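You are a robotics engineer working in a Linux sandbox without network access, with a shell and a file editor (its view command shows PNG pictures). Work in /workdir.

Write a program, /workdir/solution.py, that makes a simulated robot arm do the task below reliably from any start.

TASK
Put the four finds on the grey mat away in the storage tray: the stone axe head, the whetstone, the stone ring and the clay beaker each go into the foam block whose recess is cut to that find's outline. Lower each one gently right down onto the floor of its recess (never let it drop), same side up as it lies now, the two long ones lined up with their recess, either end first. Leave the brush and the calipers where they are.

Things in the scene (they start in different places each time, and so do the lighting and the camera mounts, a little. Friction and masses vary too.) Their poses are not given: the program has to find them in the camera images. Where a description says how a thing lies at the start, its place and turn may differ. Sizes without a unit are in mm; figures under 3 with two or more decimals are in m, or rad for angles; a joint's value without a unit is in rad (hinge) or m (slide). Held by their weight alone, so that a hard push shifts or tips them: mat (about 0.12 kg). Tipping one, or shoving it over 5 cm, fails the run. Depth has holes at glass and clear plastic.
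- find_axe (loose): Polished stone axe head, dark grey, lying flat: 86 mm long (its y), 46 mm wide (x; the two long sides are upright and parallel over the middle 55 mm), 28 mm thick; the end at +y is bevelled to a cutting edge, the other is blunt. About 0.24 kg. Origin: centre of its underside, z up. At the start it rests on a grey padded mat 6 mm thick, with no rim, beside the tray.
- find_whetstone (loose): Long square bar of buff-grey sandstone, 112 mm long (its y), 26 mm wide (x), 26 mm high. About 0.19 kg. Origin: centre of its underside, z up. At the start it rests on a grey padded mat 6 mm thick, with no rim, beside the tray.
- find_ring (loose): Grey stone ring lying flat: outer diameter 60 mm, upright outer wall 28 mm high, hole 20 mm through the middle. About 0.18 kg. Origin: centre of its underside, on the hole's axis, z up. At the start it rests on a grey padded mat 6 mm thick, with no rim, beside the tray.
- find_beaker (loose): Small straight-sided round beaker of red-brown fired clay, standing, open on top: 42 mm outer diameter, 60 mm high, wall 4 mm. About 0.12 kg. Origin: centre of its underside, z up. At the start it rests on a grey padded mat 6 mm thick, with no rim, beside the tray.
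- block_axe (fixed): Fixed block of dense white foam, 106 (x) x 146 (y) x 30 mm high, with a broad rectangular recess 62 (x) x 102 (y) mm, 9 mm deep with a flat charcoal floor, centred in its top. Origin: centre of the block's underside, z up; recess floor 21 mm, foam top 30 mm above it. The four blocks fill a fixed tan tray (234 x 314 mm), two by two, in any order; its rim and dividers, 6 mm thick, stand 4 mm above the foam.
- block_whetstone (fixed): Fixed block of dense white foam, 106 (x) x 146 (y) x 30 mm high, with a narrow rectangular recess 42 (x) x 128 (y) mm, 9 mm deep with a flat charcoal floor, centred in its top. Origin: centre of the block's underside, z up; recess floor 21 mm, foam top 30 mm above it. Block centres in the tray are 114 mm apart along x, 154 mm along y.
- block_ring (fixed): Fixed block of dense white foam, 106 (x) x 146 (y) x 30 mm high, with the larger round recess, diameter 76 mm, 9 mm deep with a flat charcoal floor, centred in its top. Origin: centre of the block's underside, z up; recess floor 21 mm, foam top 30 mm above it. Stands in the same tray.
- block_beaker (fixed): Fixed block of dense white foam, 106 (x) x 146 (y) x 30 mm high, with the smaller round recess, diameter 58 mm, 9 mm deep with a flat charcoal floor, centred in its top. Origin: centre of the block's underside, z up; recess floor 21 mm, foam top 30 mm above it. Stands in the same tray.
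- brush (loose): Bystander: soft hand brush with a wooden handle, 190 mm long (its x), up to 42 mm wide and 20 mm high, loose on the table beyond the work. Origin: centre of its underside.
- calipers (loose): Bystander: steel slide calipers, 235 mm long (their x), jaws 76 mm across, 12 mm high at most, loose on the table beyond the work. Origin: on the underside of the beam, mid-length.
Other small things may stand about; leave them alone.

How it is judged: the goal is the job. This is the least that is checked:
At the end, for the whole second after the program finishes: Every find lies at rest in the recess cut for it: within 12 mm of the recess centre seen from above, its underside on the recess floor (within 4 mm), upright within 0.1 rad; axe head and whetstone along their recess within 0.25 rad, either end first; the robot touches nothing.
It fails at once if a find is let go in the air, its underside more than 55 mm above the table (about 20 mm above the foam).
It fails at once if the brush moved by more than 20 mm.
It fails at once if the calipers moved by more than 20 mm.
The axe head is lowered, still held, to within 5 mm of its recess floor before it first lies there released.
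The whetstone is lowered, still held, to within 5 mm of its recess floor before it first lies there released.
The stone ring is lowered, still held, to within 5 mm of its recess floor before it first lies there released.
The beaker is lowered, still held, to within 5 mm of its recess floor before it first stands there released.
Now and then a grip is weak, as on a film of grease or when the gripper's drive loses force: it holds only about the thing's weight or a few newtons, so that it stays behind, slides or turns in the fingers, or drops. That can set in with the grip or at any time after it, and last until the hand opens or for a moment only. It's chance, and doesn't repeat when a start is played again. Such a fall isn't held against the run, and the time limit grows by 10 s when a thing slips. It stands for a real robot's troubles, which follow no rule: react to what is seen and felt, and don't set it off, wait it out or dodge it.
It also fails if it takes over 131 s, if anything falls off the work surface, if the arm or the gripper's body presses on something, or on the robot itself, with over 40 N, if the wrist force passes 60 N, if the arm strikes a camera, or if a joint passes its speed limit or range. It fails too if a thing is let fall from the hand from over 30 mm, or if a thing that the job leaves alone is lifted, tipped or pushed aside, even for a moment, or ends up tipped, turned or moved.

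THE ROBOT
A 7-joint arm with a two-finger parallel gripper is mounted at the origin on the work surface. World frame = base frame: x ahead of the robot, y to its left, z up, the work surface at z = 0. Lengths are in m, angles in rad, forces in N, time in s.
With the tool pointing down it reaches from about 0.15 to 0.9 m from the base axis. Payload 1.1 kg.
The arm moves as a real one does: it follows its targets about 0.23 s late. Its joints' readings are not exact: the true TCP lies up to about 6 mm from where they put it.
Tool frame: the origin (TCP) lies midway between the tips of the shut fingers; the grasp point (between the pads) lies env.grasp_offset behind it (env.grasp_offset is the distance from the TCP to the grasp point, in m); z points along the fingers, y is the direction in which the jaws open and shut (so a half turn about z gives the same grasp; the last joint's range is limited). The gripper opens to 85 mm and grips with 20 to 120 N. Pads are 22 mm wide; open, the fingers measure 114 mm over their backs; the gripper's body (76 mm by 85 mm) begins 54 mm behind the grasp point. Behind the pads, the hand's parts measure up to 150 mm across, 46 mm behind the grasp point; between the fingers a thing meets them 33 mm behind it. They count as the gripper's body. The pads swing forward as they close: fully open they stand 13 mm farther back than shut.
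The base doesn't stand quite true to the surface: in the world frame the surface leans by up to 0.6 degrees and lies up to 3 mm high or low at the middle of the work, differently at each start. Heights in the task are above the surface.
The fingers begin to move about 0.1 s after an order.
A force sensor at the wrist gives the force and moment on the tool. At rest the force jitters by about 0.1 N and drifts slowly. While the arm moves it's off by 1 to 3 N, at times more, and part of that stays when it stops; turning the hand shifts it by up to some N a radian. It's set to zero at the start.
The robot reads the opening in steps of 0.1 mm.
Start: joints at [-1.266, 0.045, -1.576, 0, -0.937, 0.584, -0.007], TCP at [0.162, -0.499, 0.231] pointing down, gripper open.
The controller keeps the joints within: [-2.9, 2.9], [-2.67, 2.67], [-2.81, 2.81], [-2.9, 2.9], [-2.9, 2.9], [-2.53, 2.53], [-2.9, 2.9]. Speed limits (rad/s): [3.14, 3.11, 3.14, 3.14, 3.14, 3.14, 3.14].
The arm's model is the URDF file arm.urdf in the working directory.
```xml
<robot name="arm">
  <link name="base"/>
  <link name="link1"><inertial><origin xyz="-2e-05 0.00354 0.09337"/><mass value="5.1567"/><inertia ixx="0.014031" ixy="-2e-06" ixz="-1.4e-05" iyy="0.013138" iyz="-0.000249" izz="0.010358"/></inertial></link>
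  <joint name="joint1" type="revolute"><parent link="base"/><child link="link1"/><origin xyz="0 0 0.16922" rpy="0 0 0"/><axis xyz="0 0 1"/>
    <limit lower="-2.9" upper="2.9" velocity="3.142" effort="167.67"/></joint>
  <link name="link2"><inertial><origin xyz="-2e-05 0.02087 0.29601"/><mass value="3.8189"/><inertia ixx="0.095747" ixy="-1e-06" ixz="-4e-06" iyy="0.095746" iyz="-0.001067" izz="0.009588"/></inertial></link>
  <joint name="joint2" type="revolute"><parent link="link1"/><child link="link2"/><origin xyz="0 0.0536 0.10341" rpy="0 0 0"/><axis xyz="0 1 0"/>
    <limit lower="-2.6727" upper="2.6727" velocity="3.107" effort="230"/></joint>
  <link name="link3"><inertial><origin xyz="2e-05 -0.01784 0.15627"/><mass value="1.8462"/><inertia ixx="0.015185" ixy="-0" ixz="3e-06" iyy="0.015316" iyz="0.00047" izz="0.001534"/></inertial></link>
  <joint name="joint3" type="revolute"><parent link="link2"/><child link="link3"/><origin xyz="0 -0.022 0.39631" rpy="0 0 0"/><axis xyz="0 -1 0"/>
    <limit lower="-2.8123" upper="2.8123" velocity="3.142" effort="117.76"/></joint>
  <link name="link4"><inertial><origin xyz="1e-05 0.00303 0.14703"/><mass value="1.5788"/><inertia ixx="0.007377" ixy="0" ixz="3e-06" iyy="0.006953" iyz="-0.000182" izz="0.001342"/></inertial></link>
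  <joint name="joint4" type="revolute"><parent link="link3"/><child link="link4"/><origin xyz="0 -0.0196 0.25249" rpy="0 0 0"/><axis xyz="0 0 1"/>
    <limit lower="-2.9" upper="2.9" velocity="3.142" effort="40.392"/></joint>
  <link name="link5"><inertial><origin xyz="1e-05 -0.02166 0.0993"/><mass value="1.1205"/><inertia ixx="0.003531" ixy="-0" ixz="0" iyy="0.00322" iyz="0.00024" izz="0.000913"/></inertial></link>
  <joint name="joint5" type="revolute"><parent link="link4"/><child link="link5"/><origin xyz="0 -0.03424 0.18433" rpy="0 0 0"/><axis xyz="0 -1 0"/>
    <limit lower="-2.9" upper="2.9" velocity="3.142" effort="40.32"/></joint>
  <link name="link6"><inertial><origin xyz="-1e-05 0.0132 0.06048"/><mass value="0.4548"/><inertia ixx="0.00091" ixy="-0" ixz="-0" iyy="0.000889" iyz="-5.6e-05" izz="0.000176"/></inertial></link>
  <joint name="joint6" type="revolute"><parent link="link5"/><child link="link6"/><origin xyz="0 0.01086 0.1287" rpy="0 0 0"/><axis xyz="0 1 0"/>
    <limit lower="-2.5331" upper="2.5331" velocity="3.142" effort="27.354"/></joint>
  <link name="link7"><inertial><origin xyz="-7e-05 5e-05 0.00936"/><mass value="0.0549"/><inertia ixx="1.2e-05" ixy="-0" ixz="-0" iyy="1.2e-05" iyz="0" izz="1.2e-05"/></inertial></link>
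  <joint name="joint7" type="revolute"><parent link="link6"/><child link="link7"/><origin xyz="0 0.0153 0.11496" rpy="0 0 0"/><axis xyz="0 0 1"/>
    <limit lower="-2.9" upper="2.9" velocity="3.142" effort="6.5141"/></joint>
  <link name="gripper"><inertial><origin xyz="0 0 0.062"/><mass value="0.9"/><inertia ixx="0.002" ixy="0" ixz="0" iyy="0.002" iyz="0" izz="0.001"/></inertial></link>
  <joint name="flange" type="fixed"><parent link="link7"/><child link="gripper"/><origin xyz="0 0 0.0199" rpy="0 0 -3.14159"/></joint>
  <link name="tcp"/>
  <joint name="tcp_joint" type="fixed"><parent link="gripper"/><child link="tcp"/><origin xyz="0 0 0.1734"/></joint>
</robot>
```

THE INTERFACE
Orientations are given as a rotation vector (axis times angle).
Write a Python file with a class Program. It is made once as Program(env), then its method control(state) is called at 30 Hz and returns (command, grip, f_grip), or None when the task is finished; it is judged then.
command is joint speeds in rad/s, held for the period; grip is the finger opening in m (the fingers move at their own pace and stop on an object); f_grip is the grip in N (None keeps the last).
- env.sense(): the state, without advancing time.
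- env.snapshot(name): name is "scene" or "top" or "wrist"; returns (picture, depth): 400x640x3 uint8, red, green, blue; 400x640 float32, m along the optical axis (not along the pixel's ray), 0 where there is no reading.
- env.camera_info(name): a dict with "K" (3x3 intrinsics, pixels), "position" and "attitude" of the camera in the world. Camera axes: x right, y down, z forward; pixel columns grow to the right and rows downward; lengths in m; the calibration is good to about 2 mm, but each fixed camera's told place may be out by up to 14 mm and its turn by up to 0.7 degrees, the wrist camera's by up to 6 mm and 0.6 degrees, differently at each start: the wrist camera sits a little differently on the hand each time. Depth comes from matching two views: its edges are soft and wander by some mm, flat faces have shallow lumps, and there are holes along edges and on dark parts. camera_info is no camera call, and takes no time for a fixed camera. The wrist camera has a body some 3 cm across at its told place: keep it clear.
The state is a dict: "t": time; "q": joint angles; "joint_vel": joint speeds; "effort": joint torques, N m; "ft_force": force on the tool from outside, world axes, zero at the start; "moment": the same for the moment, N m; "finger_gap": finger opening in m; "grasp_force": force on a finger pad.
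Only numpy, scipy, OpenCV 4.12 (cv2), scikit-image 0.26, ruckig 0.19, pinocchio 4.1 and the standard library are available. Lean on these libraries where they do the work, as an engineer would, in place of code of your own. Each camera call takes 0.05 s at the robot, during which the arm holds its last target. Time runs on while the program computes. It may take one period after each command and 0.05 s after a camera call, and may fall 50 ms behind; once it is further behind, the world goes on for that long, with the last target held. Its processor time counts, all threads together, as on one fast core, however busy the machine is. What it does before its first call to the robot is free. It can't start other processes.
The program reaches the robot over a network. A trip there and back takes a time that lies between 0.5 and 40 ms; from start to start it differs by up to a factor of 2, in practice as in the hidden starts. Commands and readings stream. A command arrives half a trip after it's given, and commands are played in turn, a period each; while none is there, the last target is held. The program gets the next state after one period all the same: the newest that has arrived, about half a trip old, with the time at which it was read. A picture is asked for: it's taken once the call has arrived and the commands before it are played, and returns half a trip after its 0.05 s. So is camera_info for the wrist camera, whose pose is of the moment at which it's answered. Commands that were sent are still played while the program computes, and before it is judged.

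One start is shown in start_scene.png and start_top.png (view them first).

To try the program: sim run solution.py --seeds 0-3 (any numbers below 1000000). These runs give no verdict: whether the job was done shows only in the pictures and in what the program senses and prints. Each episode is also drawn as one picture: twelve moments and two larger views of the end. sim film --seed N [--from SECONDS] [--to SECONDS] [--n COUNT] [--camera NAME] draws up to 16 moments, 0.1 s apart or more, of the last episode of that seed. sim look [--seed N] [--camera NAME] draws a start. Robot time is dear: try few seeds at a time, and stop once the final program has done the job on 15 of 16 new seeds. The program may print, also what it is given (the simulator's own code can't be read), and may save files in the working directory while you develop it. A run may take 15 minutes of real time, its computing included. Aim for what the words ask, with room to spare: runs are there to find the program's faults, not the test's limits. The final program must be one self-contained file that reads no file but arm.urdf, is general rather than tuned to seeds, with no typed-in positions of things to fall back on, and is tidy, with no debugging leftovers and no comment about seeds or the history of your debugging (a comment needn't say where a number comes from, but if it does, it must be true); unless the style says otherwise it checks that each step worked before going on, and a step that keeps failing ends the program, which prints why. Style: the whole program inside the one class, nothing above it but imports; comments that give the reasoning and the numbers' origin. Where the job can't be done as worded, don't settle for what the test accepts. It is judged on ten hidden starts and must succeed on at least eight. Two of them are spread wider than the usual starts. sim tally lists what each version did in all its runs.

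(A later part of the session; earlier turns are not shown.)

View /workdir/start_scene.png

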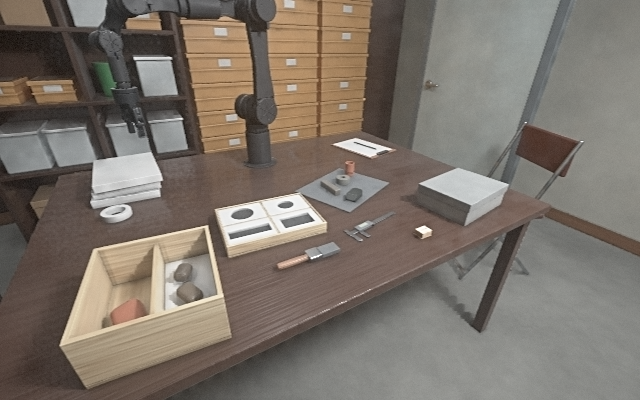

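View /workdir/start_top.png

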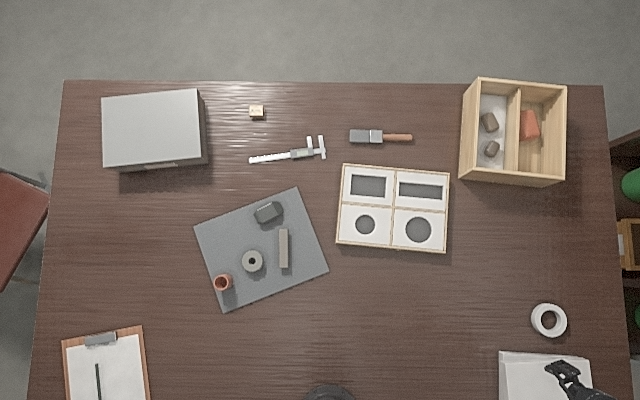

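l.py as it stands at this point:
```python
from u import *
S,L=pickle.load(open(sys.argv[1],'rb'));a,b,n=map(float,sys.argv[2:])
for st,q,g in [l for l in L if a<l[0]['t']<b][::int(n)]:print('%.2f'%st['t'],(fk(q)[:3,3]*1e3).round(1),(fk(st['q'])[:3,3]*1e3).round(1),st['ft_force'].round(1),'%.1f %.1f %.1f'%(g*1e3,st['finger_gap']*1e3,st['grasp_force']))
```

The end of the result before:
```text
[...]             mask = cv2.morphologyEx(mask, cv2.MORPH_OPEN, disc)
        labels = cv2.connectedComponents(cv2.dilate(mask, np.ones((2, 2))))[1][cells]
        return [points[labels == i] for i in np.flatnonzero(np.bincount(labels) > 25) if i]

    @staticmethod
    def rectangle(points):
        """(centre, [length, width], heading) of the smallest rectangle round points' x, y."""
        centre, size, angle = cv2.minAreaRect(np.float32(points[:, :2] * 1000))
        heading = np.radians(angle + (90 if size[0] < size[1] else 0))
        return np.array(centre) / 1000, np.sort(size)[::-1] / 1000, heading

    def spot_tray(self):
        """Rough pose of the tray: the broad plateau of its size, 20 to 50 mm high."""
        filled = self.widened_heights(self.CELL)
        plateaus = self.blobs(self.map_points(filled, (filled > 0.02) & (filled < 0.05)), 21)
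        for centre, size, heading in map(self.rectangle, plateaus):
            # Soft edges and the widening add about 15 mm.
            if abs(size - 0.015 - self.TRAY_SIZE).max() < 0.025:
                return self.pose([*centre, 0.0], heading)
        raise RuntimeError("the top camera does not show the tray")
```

```bash
cd /workdir; sim run solution.py --seeds 104-109 | grep -v drawn
```

```text
seed 104: ran (74.75 s, 0.84 s of it while the program computed)
  peaks (forces smoothed over 0.04 s; joint_speed as a share of its limit): {'wrist_N': 13.56, 'joint_speed': 0.4}
  printed:
    All four finds are in their recesses.
seed 105: ran (73.78 s, 0.82 s of it while the program computed)
  peaks (forces smoothed over 0.04 s; joint_speed as a share of its limit): {'wrist_N': 13.04, 'joint_speed': 0.44}
  printed:
    All four finds are in their recesses.
seed 106: ran (85.73 s, 1.07 s of it while the program computed)
  peaks (forces smoothed over 0.04 s; joint_speed as a share of its limit): {'wrist_N': 13.03, 'joint_speed': 0.39}
  printed:
    The axe fell from the fingers.
    All four finds are in their recesses.
seed 107: ran (73.96 s, 0.84 s of it while the program computed)
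  peaks (forces smoothed over 0.04 s; joint_speed as a share of its limit): {'wrist_N': 10.64, 'joint_speed': 0.41}
  printed:
    All four finds are in their recesses.
seed 108: ran (73.9 s, 0.77 s of it while the program computed)
  peaks (forces smoothed over 0.04 s; joint_speed as a share of its limit): {'wrist_N': 15.18, 'joint_speed': 0.44}
  printed:
    All four finds are in their recesses.
seed 109: ran (92.14 s, 1.08 s of it while the program computed)
  peaks (forces smoothed over 0.04 s; joint_speed as a share of its limit): {'wrist_N': 24.03, 'joint_speed': 0.43}
  printed:
    The axe slipped as it was lifted.
    The axe slipped as it was lifted.
    All four finds are in their recesses.
6 run
```

```bash
cd /workdir; sim run solution.py --seeds 110-115 | grep -v drawn; sim tally; ls pics | grep -E "_1[01][0-9]"
```

```text
seed 110: ran (97.81 s, 1.21 s of it while the program computed)
  peaks (forces smoothed over 0.04 s; joint_speed as a share of its limit): {'wrist_N': 12.11, 'joint_speed': 0.41}
  printed:
    The beaker slipped as it was lifted.
    The axe has no room beside it for the fingers.
    The whetstone slipped as it was lifted.
    All four finds are in their recesses.
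seed 111: ran (76.75 s, 0.81 s of it while the program computed)
  peaks (forces smoothed over 0.04 s; joint_speed as a share of its limit): {'wrist_N': 14.03, 'joint_speed': 0.4}
  printed:
    All four finds are in their recesses.
seed 112: ran (85.75 s, 1.03 s of it while the program computed)
  peaks (forces smoothed over 0.04 s; joint_speed as a share of its limit): {'wrist_N': 12.35, 'joint_speed': 0.41}
  printed:
    The whetstone slipped as it was lifted.
    All four finds are in their recesses.
seed 113: ran (75.01 s, 0.67 s of it while the program computed)
  peaks (forces smoothed over 0.04 s; joint_speed as a share of its limit): {'wrist_N': 12.86, 'joint_speed': 0.46}
  printed:
    All four finds are in their recesses.
seed 114: ran (93.26 s, 1.11 s of it while the program computed)
  peaks (forces smoothed over 0.04 s; joint_speed as a share of its limit): {'wrist_N': 14.2, 'joint_speed': 0.41}
  printed:
    The axe slipped as it was lifted.
    The axe slipped as it was lifted.
    All four finds are in their recesses.
seed 115: ran (72.28 s, 0.8 s of it while the program computed)
  peaks (forces smoothed over 0.04 s; joint_speed as a share of its limit): {'wrist_N': 13.66, 'joint_speed': 0.52}
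  printed:
    All four finds are in their recesses.
6 run
version 1, probe.py: 1 runs, on seeds 3; peak wrist force 0 N, highest fall 0 mm, largest shift of a thing to be left alone 0 mm
version 2, probe2.py: 2 runs, on seeds 1-2; peak wrist force 19 N, highest fall 0 mm, largest shift of a thing to be left alone 0 mm
version 3, dev.py: 1 runs, on seeds 1; peak wrist force 27 N, highest fall 0 mm, largest shift of a thing to be left alone 0 mm
version 4, dev.py: 6 runs, on seeds 2-7; peak wrist force 34 N, highest fall 0 mm, largest shift of a thing to be left alone 0 mm
version 5, dev.py: 4 runs, on seeds 8-11; peak wrist force 14 N, highest fall 20 mm, largest shift of a thing to be left alone 0 mm
version 6, solution.py as it stands: 16 runs, on seeds 100-115; peak wrist force 24 N, highest fall 18 mm, largest shift of a thing to be left alone 0 mm
version 7, dev.py: 1 runs, on seeds 102; peak wrist force 15 N, highest fall 0 mm, largest shift of a thing to be left alone 0 mm
film_18_100.png
film_18_101.png
film_18_102.png
film_18_103.png
film_19_102.png
film_25_104.png
film_25_105.png
film_25_106.png
film_25_107.png
film_25_108.png
film_25_109.png
film_31_110.png
film_31_111.png
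film_31_112.png
film_31_113.png
film_31_114.png
film_31_115.png
```

```bash
cd /workdir; python -c "
import cv2,numpy as np,glob
o=[]
for s in range(100,116):
    f=sorted(glob.glob(f'pics/film_*_{s}.png'))[0];im=cv2.imread(f)[775:1065,680:1130].copy();cv2.putText(im,str(s),(5,280),0,.7,(0,255,255),2);o.append(im)
cv2.imwrite('m.png',np.vstack([np.hstack(o[i:i+4]) for i in range(0,16,4)]))"; sim run dev.py --seeds 109 | grep -v drawn;  sim run dev.py --seeds 114 | grep -v drawn
```

View /workdir/m.png

```text
seed 109: ran (92.53 s, 1.34 s of it while the program computed)
  peaks (forces smoothed over 0.04 s; joint_speed as a share of its limit): {'wrist_N': 26.99, 'joint_speed': 0.43}
  printed:
    12.5 #4   held None gap 25.8 F 33.2 
    The axe slipped as it was lifted.
    18.9 #6   held [ -1.2   0.  -10.2] rpy [ 0. -0.  0.] gap 44.8 F 48.0 up -10.0
    19.1 #7   held [ -1.1   0.  -10.2] rpy [ 0. -0.  0.] gap 44.8 F 48.0 up -9.8
    23.5 #8   held [ -0.9   0.  -10.5] rpy [ 0. -0.  0.] gap 44.8 F 48.2 up 25.8
    27.4 #9   held [ -1.7   0.  -10.3] rpy [ 0. -0.  0.] gap 44.8 F 48.7 up -0.8
    29.6 #10 INSP axe [ 0.1 -1.3 -1.1] rpy [ 0.     0.    -0.002]
    36.8 #12   held [-1.1  0.  -7.6] rpy [-0.   -0.01  0.  ] gap 58.7 F 43.1 up -10.3
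    36.9 #13   held [-1.   0.  -7.6] rpy [-0.   -0.01  0.  ] gap 58.7 F 43.1 up -10.0
    41.7 #14   held [-1.   0.  -7.8] rpy [-0.   -0.01  0.  ] gap 58.7 F 43.1 up 48.0
    45.6 #15   held [-0.9  0.  -7.8] rpy [-0.   -0.02  0.  ] gap 58.7 F 43.7 up 0.0
    47.9 #16 INSP ring [-1.1 -2.4  0.3] rpy [ 0.     0.    -1.254]
    55.0 #18   held [ -2.6   0.  -22. ] rpy [ 0. -0.  0.] gap 40.4 F 45.2 up -7.6
    55.1 #19   held [ -2.6   0.  -22.1] rpy [ 0. -0.  0.] gap 40.4 F 45.2 up -7.4
    58.5 #20   held [ -2.6   0.  -22.3] rpy [ 0. -0.  0.] gap 40.4 F 45.3 up 28.4
    62.3 #21   held [ -2.7   0.  -22.3] rpy [ 0. -0.  0.] gap 40.4 F 46.0 up -0.4
    64.5 #22 INSP beaker [-0.6 -1.6 -0. ] rpy [ 0.    -0.     0.835]
    70.7 #23   held None gap 0.0 F 0.0 
    The whetstone slipped as it was lifted.
    77.2 #25   held [ -1.5   0.  -12.5] rpy [-0.   -0.01  0.  ] gap 24.7 F 46.2 up -5.3
    77.3 #26   held [ -1.5   0.  -12.6] rpy [-0.   -0.01  0.  ] gap 24.7 F 46.2 up -5.1
    80.5 #27   held [ -1.2   0.  -12.8] rpy [-0.   -0.01  0.  ] gap 24.7 F 46.3 up 29.3
    83.8 #28   held [ -1.2   0.  -12.7] rpy [-0.   -0.02  0.  ] gap 24.7 F 47.3 up 1.5
    86.0 #29 INSP whetstone [-0.4 -0.9  1.4] rpy [ 0.     0.    -0.009]
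    87.7 #30 INSP axe [-0.1 -0.9 -1.5] rpy [ 0.    -0.     0.006]
    89.3 #31 INSP ring [-0.8 -0.8 -0.1] rpy [ 0.     0.    -0.662]
    91.0 #32 INSP beaker [-0.3  0.1 -0.2] rpy [ 0.   -0.    0.84]
    All four finds are in their recesses.
    /workdir/d/r_434059.pkl [ 0.0026 -0.0051  0.0002]
1 run
seed 114: ran (72.16 s, 0.87 s of it while the program computed)
  peaks (forces smoothed over 0.04 s; joint_speed as a share of its limit): {'wrist_N': 14.83, 'joint_speed': 0.41}
  printed:
    11.9 #5   held [ -1.7   0.  -22. ] rpy [-0.   -0.01  0.  ] gap 41.6 F 41.0 up -8.2
    12.1 #6   held [ -1.7   0.  -22. ] rpy [-0.   -0.01  0.  ] gap 41.6 F 41.0 up -7.9
    16.4 #7   held [ -1.8   0.  -22.3] rpy [-0.   -0.01  0.  ] gap 41.6 F 40.9 up 24.9
    20.3 #8   held [ -1.2   0.  -22.1] rpy [-0.   -0.02  0.  ] gap 41.6 F 41.6 up -0.8
    22.5 #9 INSP beaker [-0.1 -1.3 -0.7] rpy [ 0.     0.    -1.349]
    29.6 #11   held [-2.5  0.  -7.4] rpy [ 0. -0.  0.] gap 58.7 F 43.1 up -6.9
    29.7 #12   held [-2.5  0.  -7.4] rpy [ 0. -0.  0.] gap 58.7 F 43.1 up -6.6
    34.0 #13   held [-2.4  0.  -7.7] rpy [ 0. -0.  0.] gap 58.7 F 43.1 up 24.8
    37.6 #14   held [-2.3  0.  -7.5] rpy [-0.   -0.01  0.  ] gap 58.7 F 43.8 up 0.6
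    39.8 #15 INSP ring [-1.  -2.3  0.6] rpy [ 0.    -0.     1.414]
    46.6 #17   held [  0.1   0.  -13.2] rpy [ 0. -0.  0.] gap 44.7 F 47.2 up -8.8
    46.7 #18   held [ -0.    0.  -13.3] rpy [ 0. -0.  0.] gap 44.7 F 47.2 up -8.6
    49.6 #19   held [  0.2   0.  -13.7] rpy [-0.   -0.01  0.  ] gap 44.7 F 47.2 up 26.1
    53.5 #20   held [ -0.    0.  -13.5] rpy [-0.   -0.01  0.  ] gap 44.7 F 48.2 up -0.0
    55.7 #21 INSP axe [ 0.2 -2.1 -0.4] rpy [ 0.     0.    -0.002]
    61.9 #23   held [ -1.2   0.  -12.1] rpy [-0.   -0.01  0.  ] gap 24.8 F 46.2 up -4.4
    62.0 #24   held [ -1.4   0.  -12.2] rpy [-0.   -0.01  0.  ] gap 24.8 F 46.2 up -4.3
    65.0 #25   held [ -1.    0.  -12.3] rpy [-0.   -0.01  0.  ] gap 24.8 F 46.3 up 26.8
    68.4 #26   held [ -1.    0.  -12.3] rpy [-0.   -0.02  0.  ] gap 24.8 F 47.3 up 1.0
    70.6 #27 INSP whetstone [-1.2 -1.6  0.8] rpy [ 0.     0.    -0.005]
    All four finds are in their recesses.
    /workdir/d/r_447978.pkl [-0.0012  0.0002 -0.0037]
1 run
```

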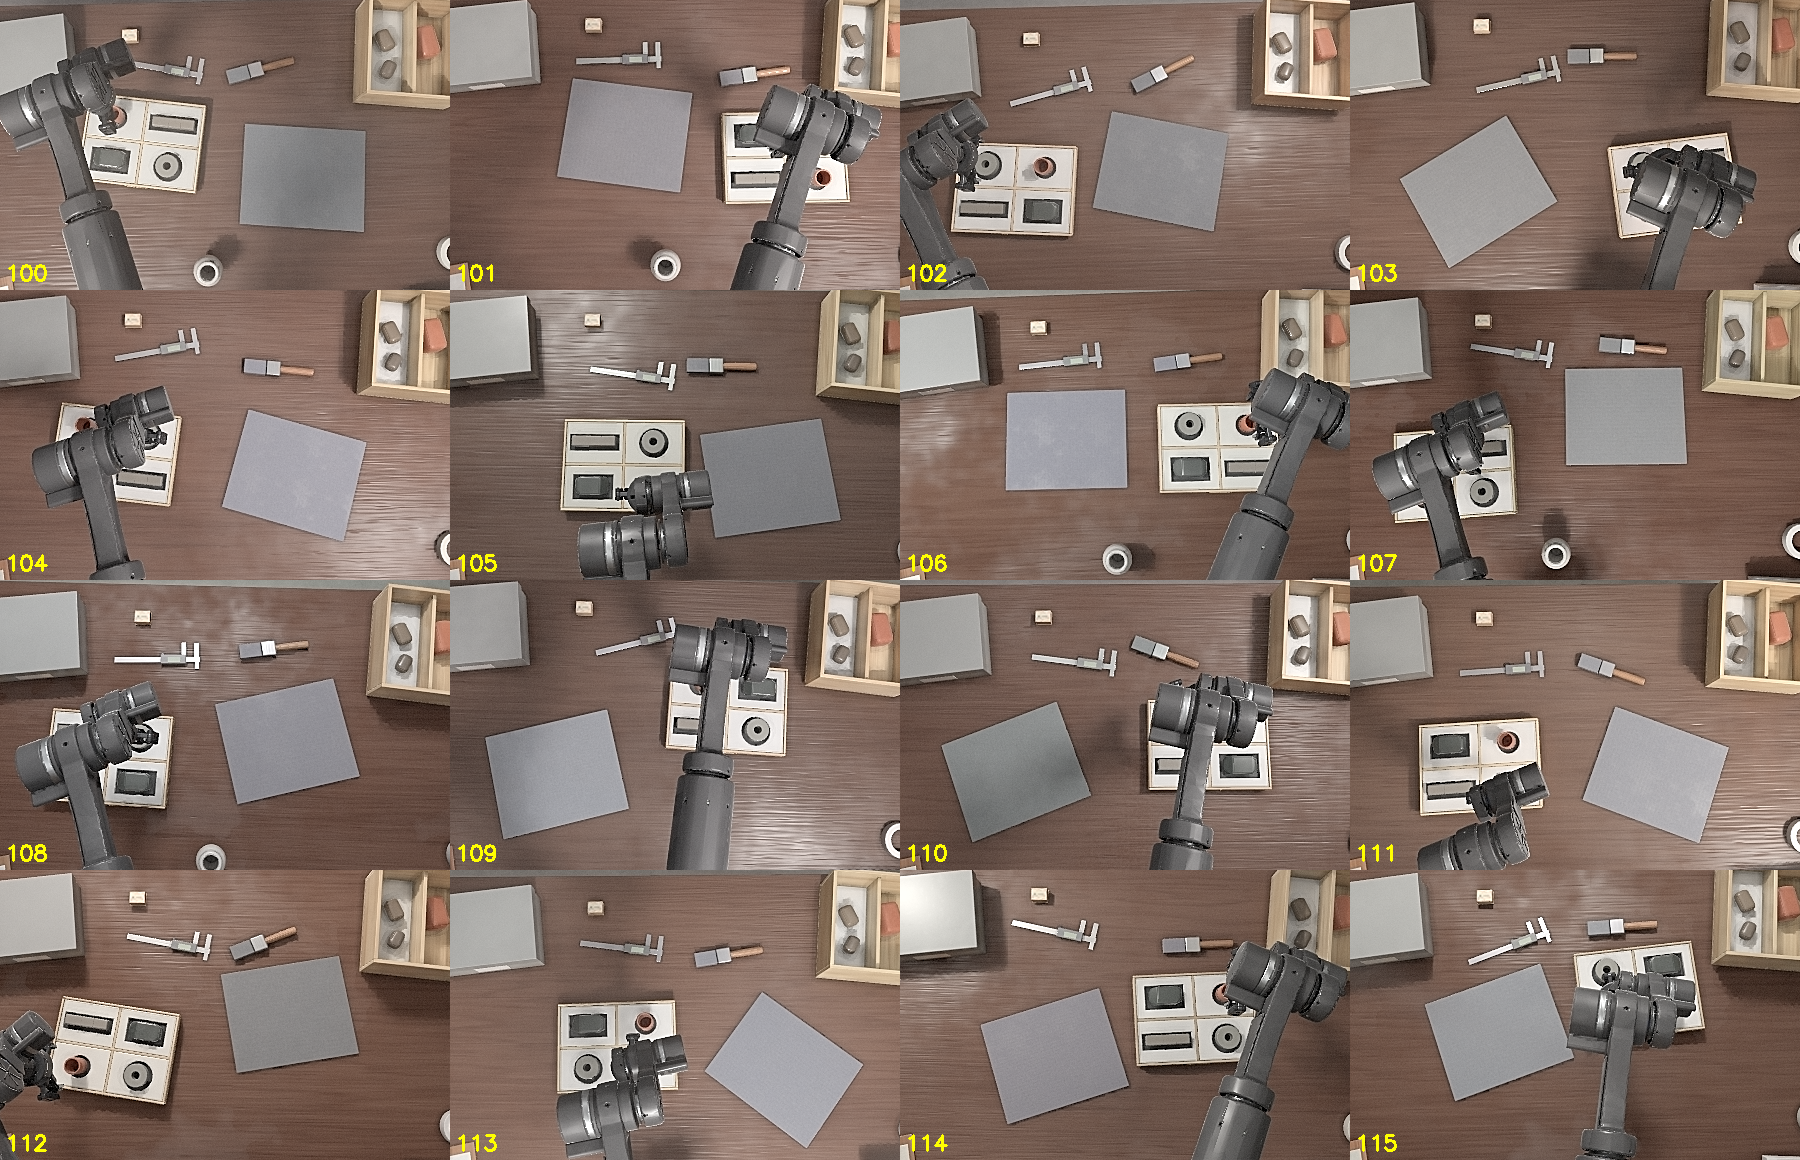

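```bash
cd /workdir; python l.py d/r_434059.pkl 10.9 12.6 3; echo; python l.py d/r_434059.pkl 17.4 18.9 4; echo; python l.py d/r_434059.pkl 69.3 70.7 4; rm -rf dev.py hooks.py drop.py sdbg.py off2.py probe.py probe2.py ed.py __pycache__; sim tally | tail -3
```

```text
10.91 [344.8 317.   11.2] [345.7 317.6  11.6] [1.7 0.4 2.2] 0.0 45.6 20.8
11.01 [344.8 317.   14.2] [345.7 317.6  11.5] [ 0.  -0.1  1.2] 0.0 45.6 21.0
11.11 [344.8 317.   19.1] [345.7 317.6  11.5] [-0.1 -0.2  1.2] 0.0 45.6 21.0
11.21 [344.8 317.   24. ] [345.6 317.6  11.6] [ 0.9 -0.3 -1.2] 0.0 45.6 20.7
11.31 [344.8 317.   27.7] [344.1 316.1  13.5] [ 0.7 -0.2 -1.6] 0.0 45.4 20.7
11.41 [344.8 317.   28.7] [343.2 315.4  18.1] [ 0.6 -1.1 -2. ] 0.0 45.3 20.7
11.51 [344.8 317.   28.7] [344.2 316.2  23.4] [ 0.6 -1.2 -1.3] 0.0 44.4 23.9
11.61 [344.8 317.   28.7] [346.5 318.1  28.6] [ 1.4 -7.1 19.9] 0.0 35.0 14.7
11.71 [344.8 317.   28.7] [347.3 318.   31.7] [-1.5 -5.5 18.8] 0.0 26.0 33.7
11.81 [344.8 317.   28.7] [347.4 318.1  31.8] [-1.2 -3.4 16.5] 0.0 25.8 33.1
11.91 [344.8 317.   28.7] [347.4 318.1  31.8] [-1.1 -3.3 16.6] 0.0 25.8 33.2
12.01 [344.8 317.   28.7] [347.4 318.1  31.8] [-0.9 -3.3 16.6] 0.0 25.8 33.2
12.11 [344.8 317.   28.7] [347.4 318.1  31.8] [-1.1 -3.4 16.7] 0.0 25.8 33.2
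12.21 [344.8 317.   28.7] [347.4 318.1  31.8] [-0.9 -3.4 16.7] 0.0 25.8 33.2
12.31 [344.8 317.   28.7] [347.4 318.1  31.8] [-1.1 -3.3 16.5] 0.0 25.8 33.2
12.41 [344.8 317.   28.7] [347.4 318.1  31.8] [-1.  -3.2 16.6] 0.0 25.8 33.2
12.51 [344.8 317.   28.7] [347.4 318.1  31.8] [-0.8 -3.2 16.6] 60.0 25.8 33.2

17.43 [344.3 320.3  10.9] [344.6 320.6  12.5] [ 0.2 -0.8 -0.3] 66.0 66.0 0.0
17.57 [344.3 320.3  10.9] [344.8 320.8  12. ] [-0.1 -0.9  0.2] 0.0 66.0 0.0
17.70 [344.3 320.3  10.9] [344.9 320.9  11.8] [-0.1 -0.7  0.1] 0.0 60.2 0.0
17.83 [344.3 320.3  10.9] [345.  321.   11.8] [-1.4 -1.1 11.1] 0.0 45.6 20.5
17.97 [344.3 320.3  11.1] [345.  321.   11.8] [-1. -1. 11.] 0.0 45.6 20.5
18.10 [344.3 320.3  14.4] [345.  321.   11.8] [-1.1 -1.  11.1] 0.0 45.6 20.5
18.23 [344.3 320.3  20.9] [345.  321.   11.8] [-1.1 -1.2 10.8] 0.0 45.6 20.5
18.37 [344.3 320.3  27. ] [344.6 320.6  12.5] [-0.  -0.1 -3.2] 0.0 45.6 20.9
18.50 [344.3 320.3  28.9] [342.2 318.5  17.3] [-0.1 -1.3 -3.6] 0.0 45.6 20.9
18.63 [344.3 320.3  28.9] [344.  320.   24.4] [ 0.3 -1.1 -2.3] 0.0 44.8 48.0
18.77 [344.3 320.3  28.9] [344.7 320.7  27.8] [ 0.2 -1.  -3.4] 0.0 44.8 48.0

69.33 [442.9 210.2  14.7] [443.4 210.5  15.9] [ 0.  -0.   0.3] 46.0 46.0 0.0
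69.47 [442.9 210.2  14.7] [443.6 210.6  15.6] [-0.4 -0.3  0.3] 0.0 46.0 0.0
69.60 [442.9 210.2  14.7] [443.5 210.6  15.5] [-0.4 -0.1 -0.2] 0.0 30.2 0.0
69.73 [442.9 210.2  14.7] [443.8 210.5  15.5] [-1.7  0.   7.4] 0.0 25.4 22.2
69.87 [442.9 210.2  15.8] [443.8 210.5  15.4] [-0.3 -0.2  0.4] 0.0 25.4 21.4
70.00 [442.9 210.2  21.3] [443.8 210.5  15.4] [-0.2 -0.2 -0.5] 0.0 25.6 15.7
70.13 [442.9 210.2  28. ] [443.7 210.5  15.5] [ 0.3 -0.2 -1.1] 0.0 25.6 14.3
70.27 [442.9 210.2  32.3] [441.2 209.3  18.5] [ 0.1 -0.5 -0.9] 0.0 25.6 12.7
70.40 [442.9 210.2  32.7] [441.6 209.5  25.7] [-1.2 -1.1 -1.2] 0.0 25.6 7.7
70.53 [442.9 210.2  32.7] [443.1 210.1  30.8] [-0.4 -1.   1. ] 0.0 12.0 0.7
70.67 [442.9 210.2  32.7] [443.8 210.3  32.5] [ 0.5 -0.4  0.4] 0.0 0.0 0.0
version 5, dev.py: 4 runs, on seeds 8-11; peak wrist force 14 N, highest fall 20 mm, largest shift of a thing to be left alone 0 mm
version 6, solution.py as it stands: 16 runs, on seeds 100-115; peak wrist force 24 N, highest fall 18 mm, largest shift of a thing to be left alone 0 mm
version 7, dev.py: 3 runs, on seeds 102,109,114; peak wrist force 27 N, highest fall 2 mm, largest shift of a thing to be left alone 0 mm
```

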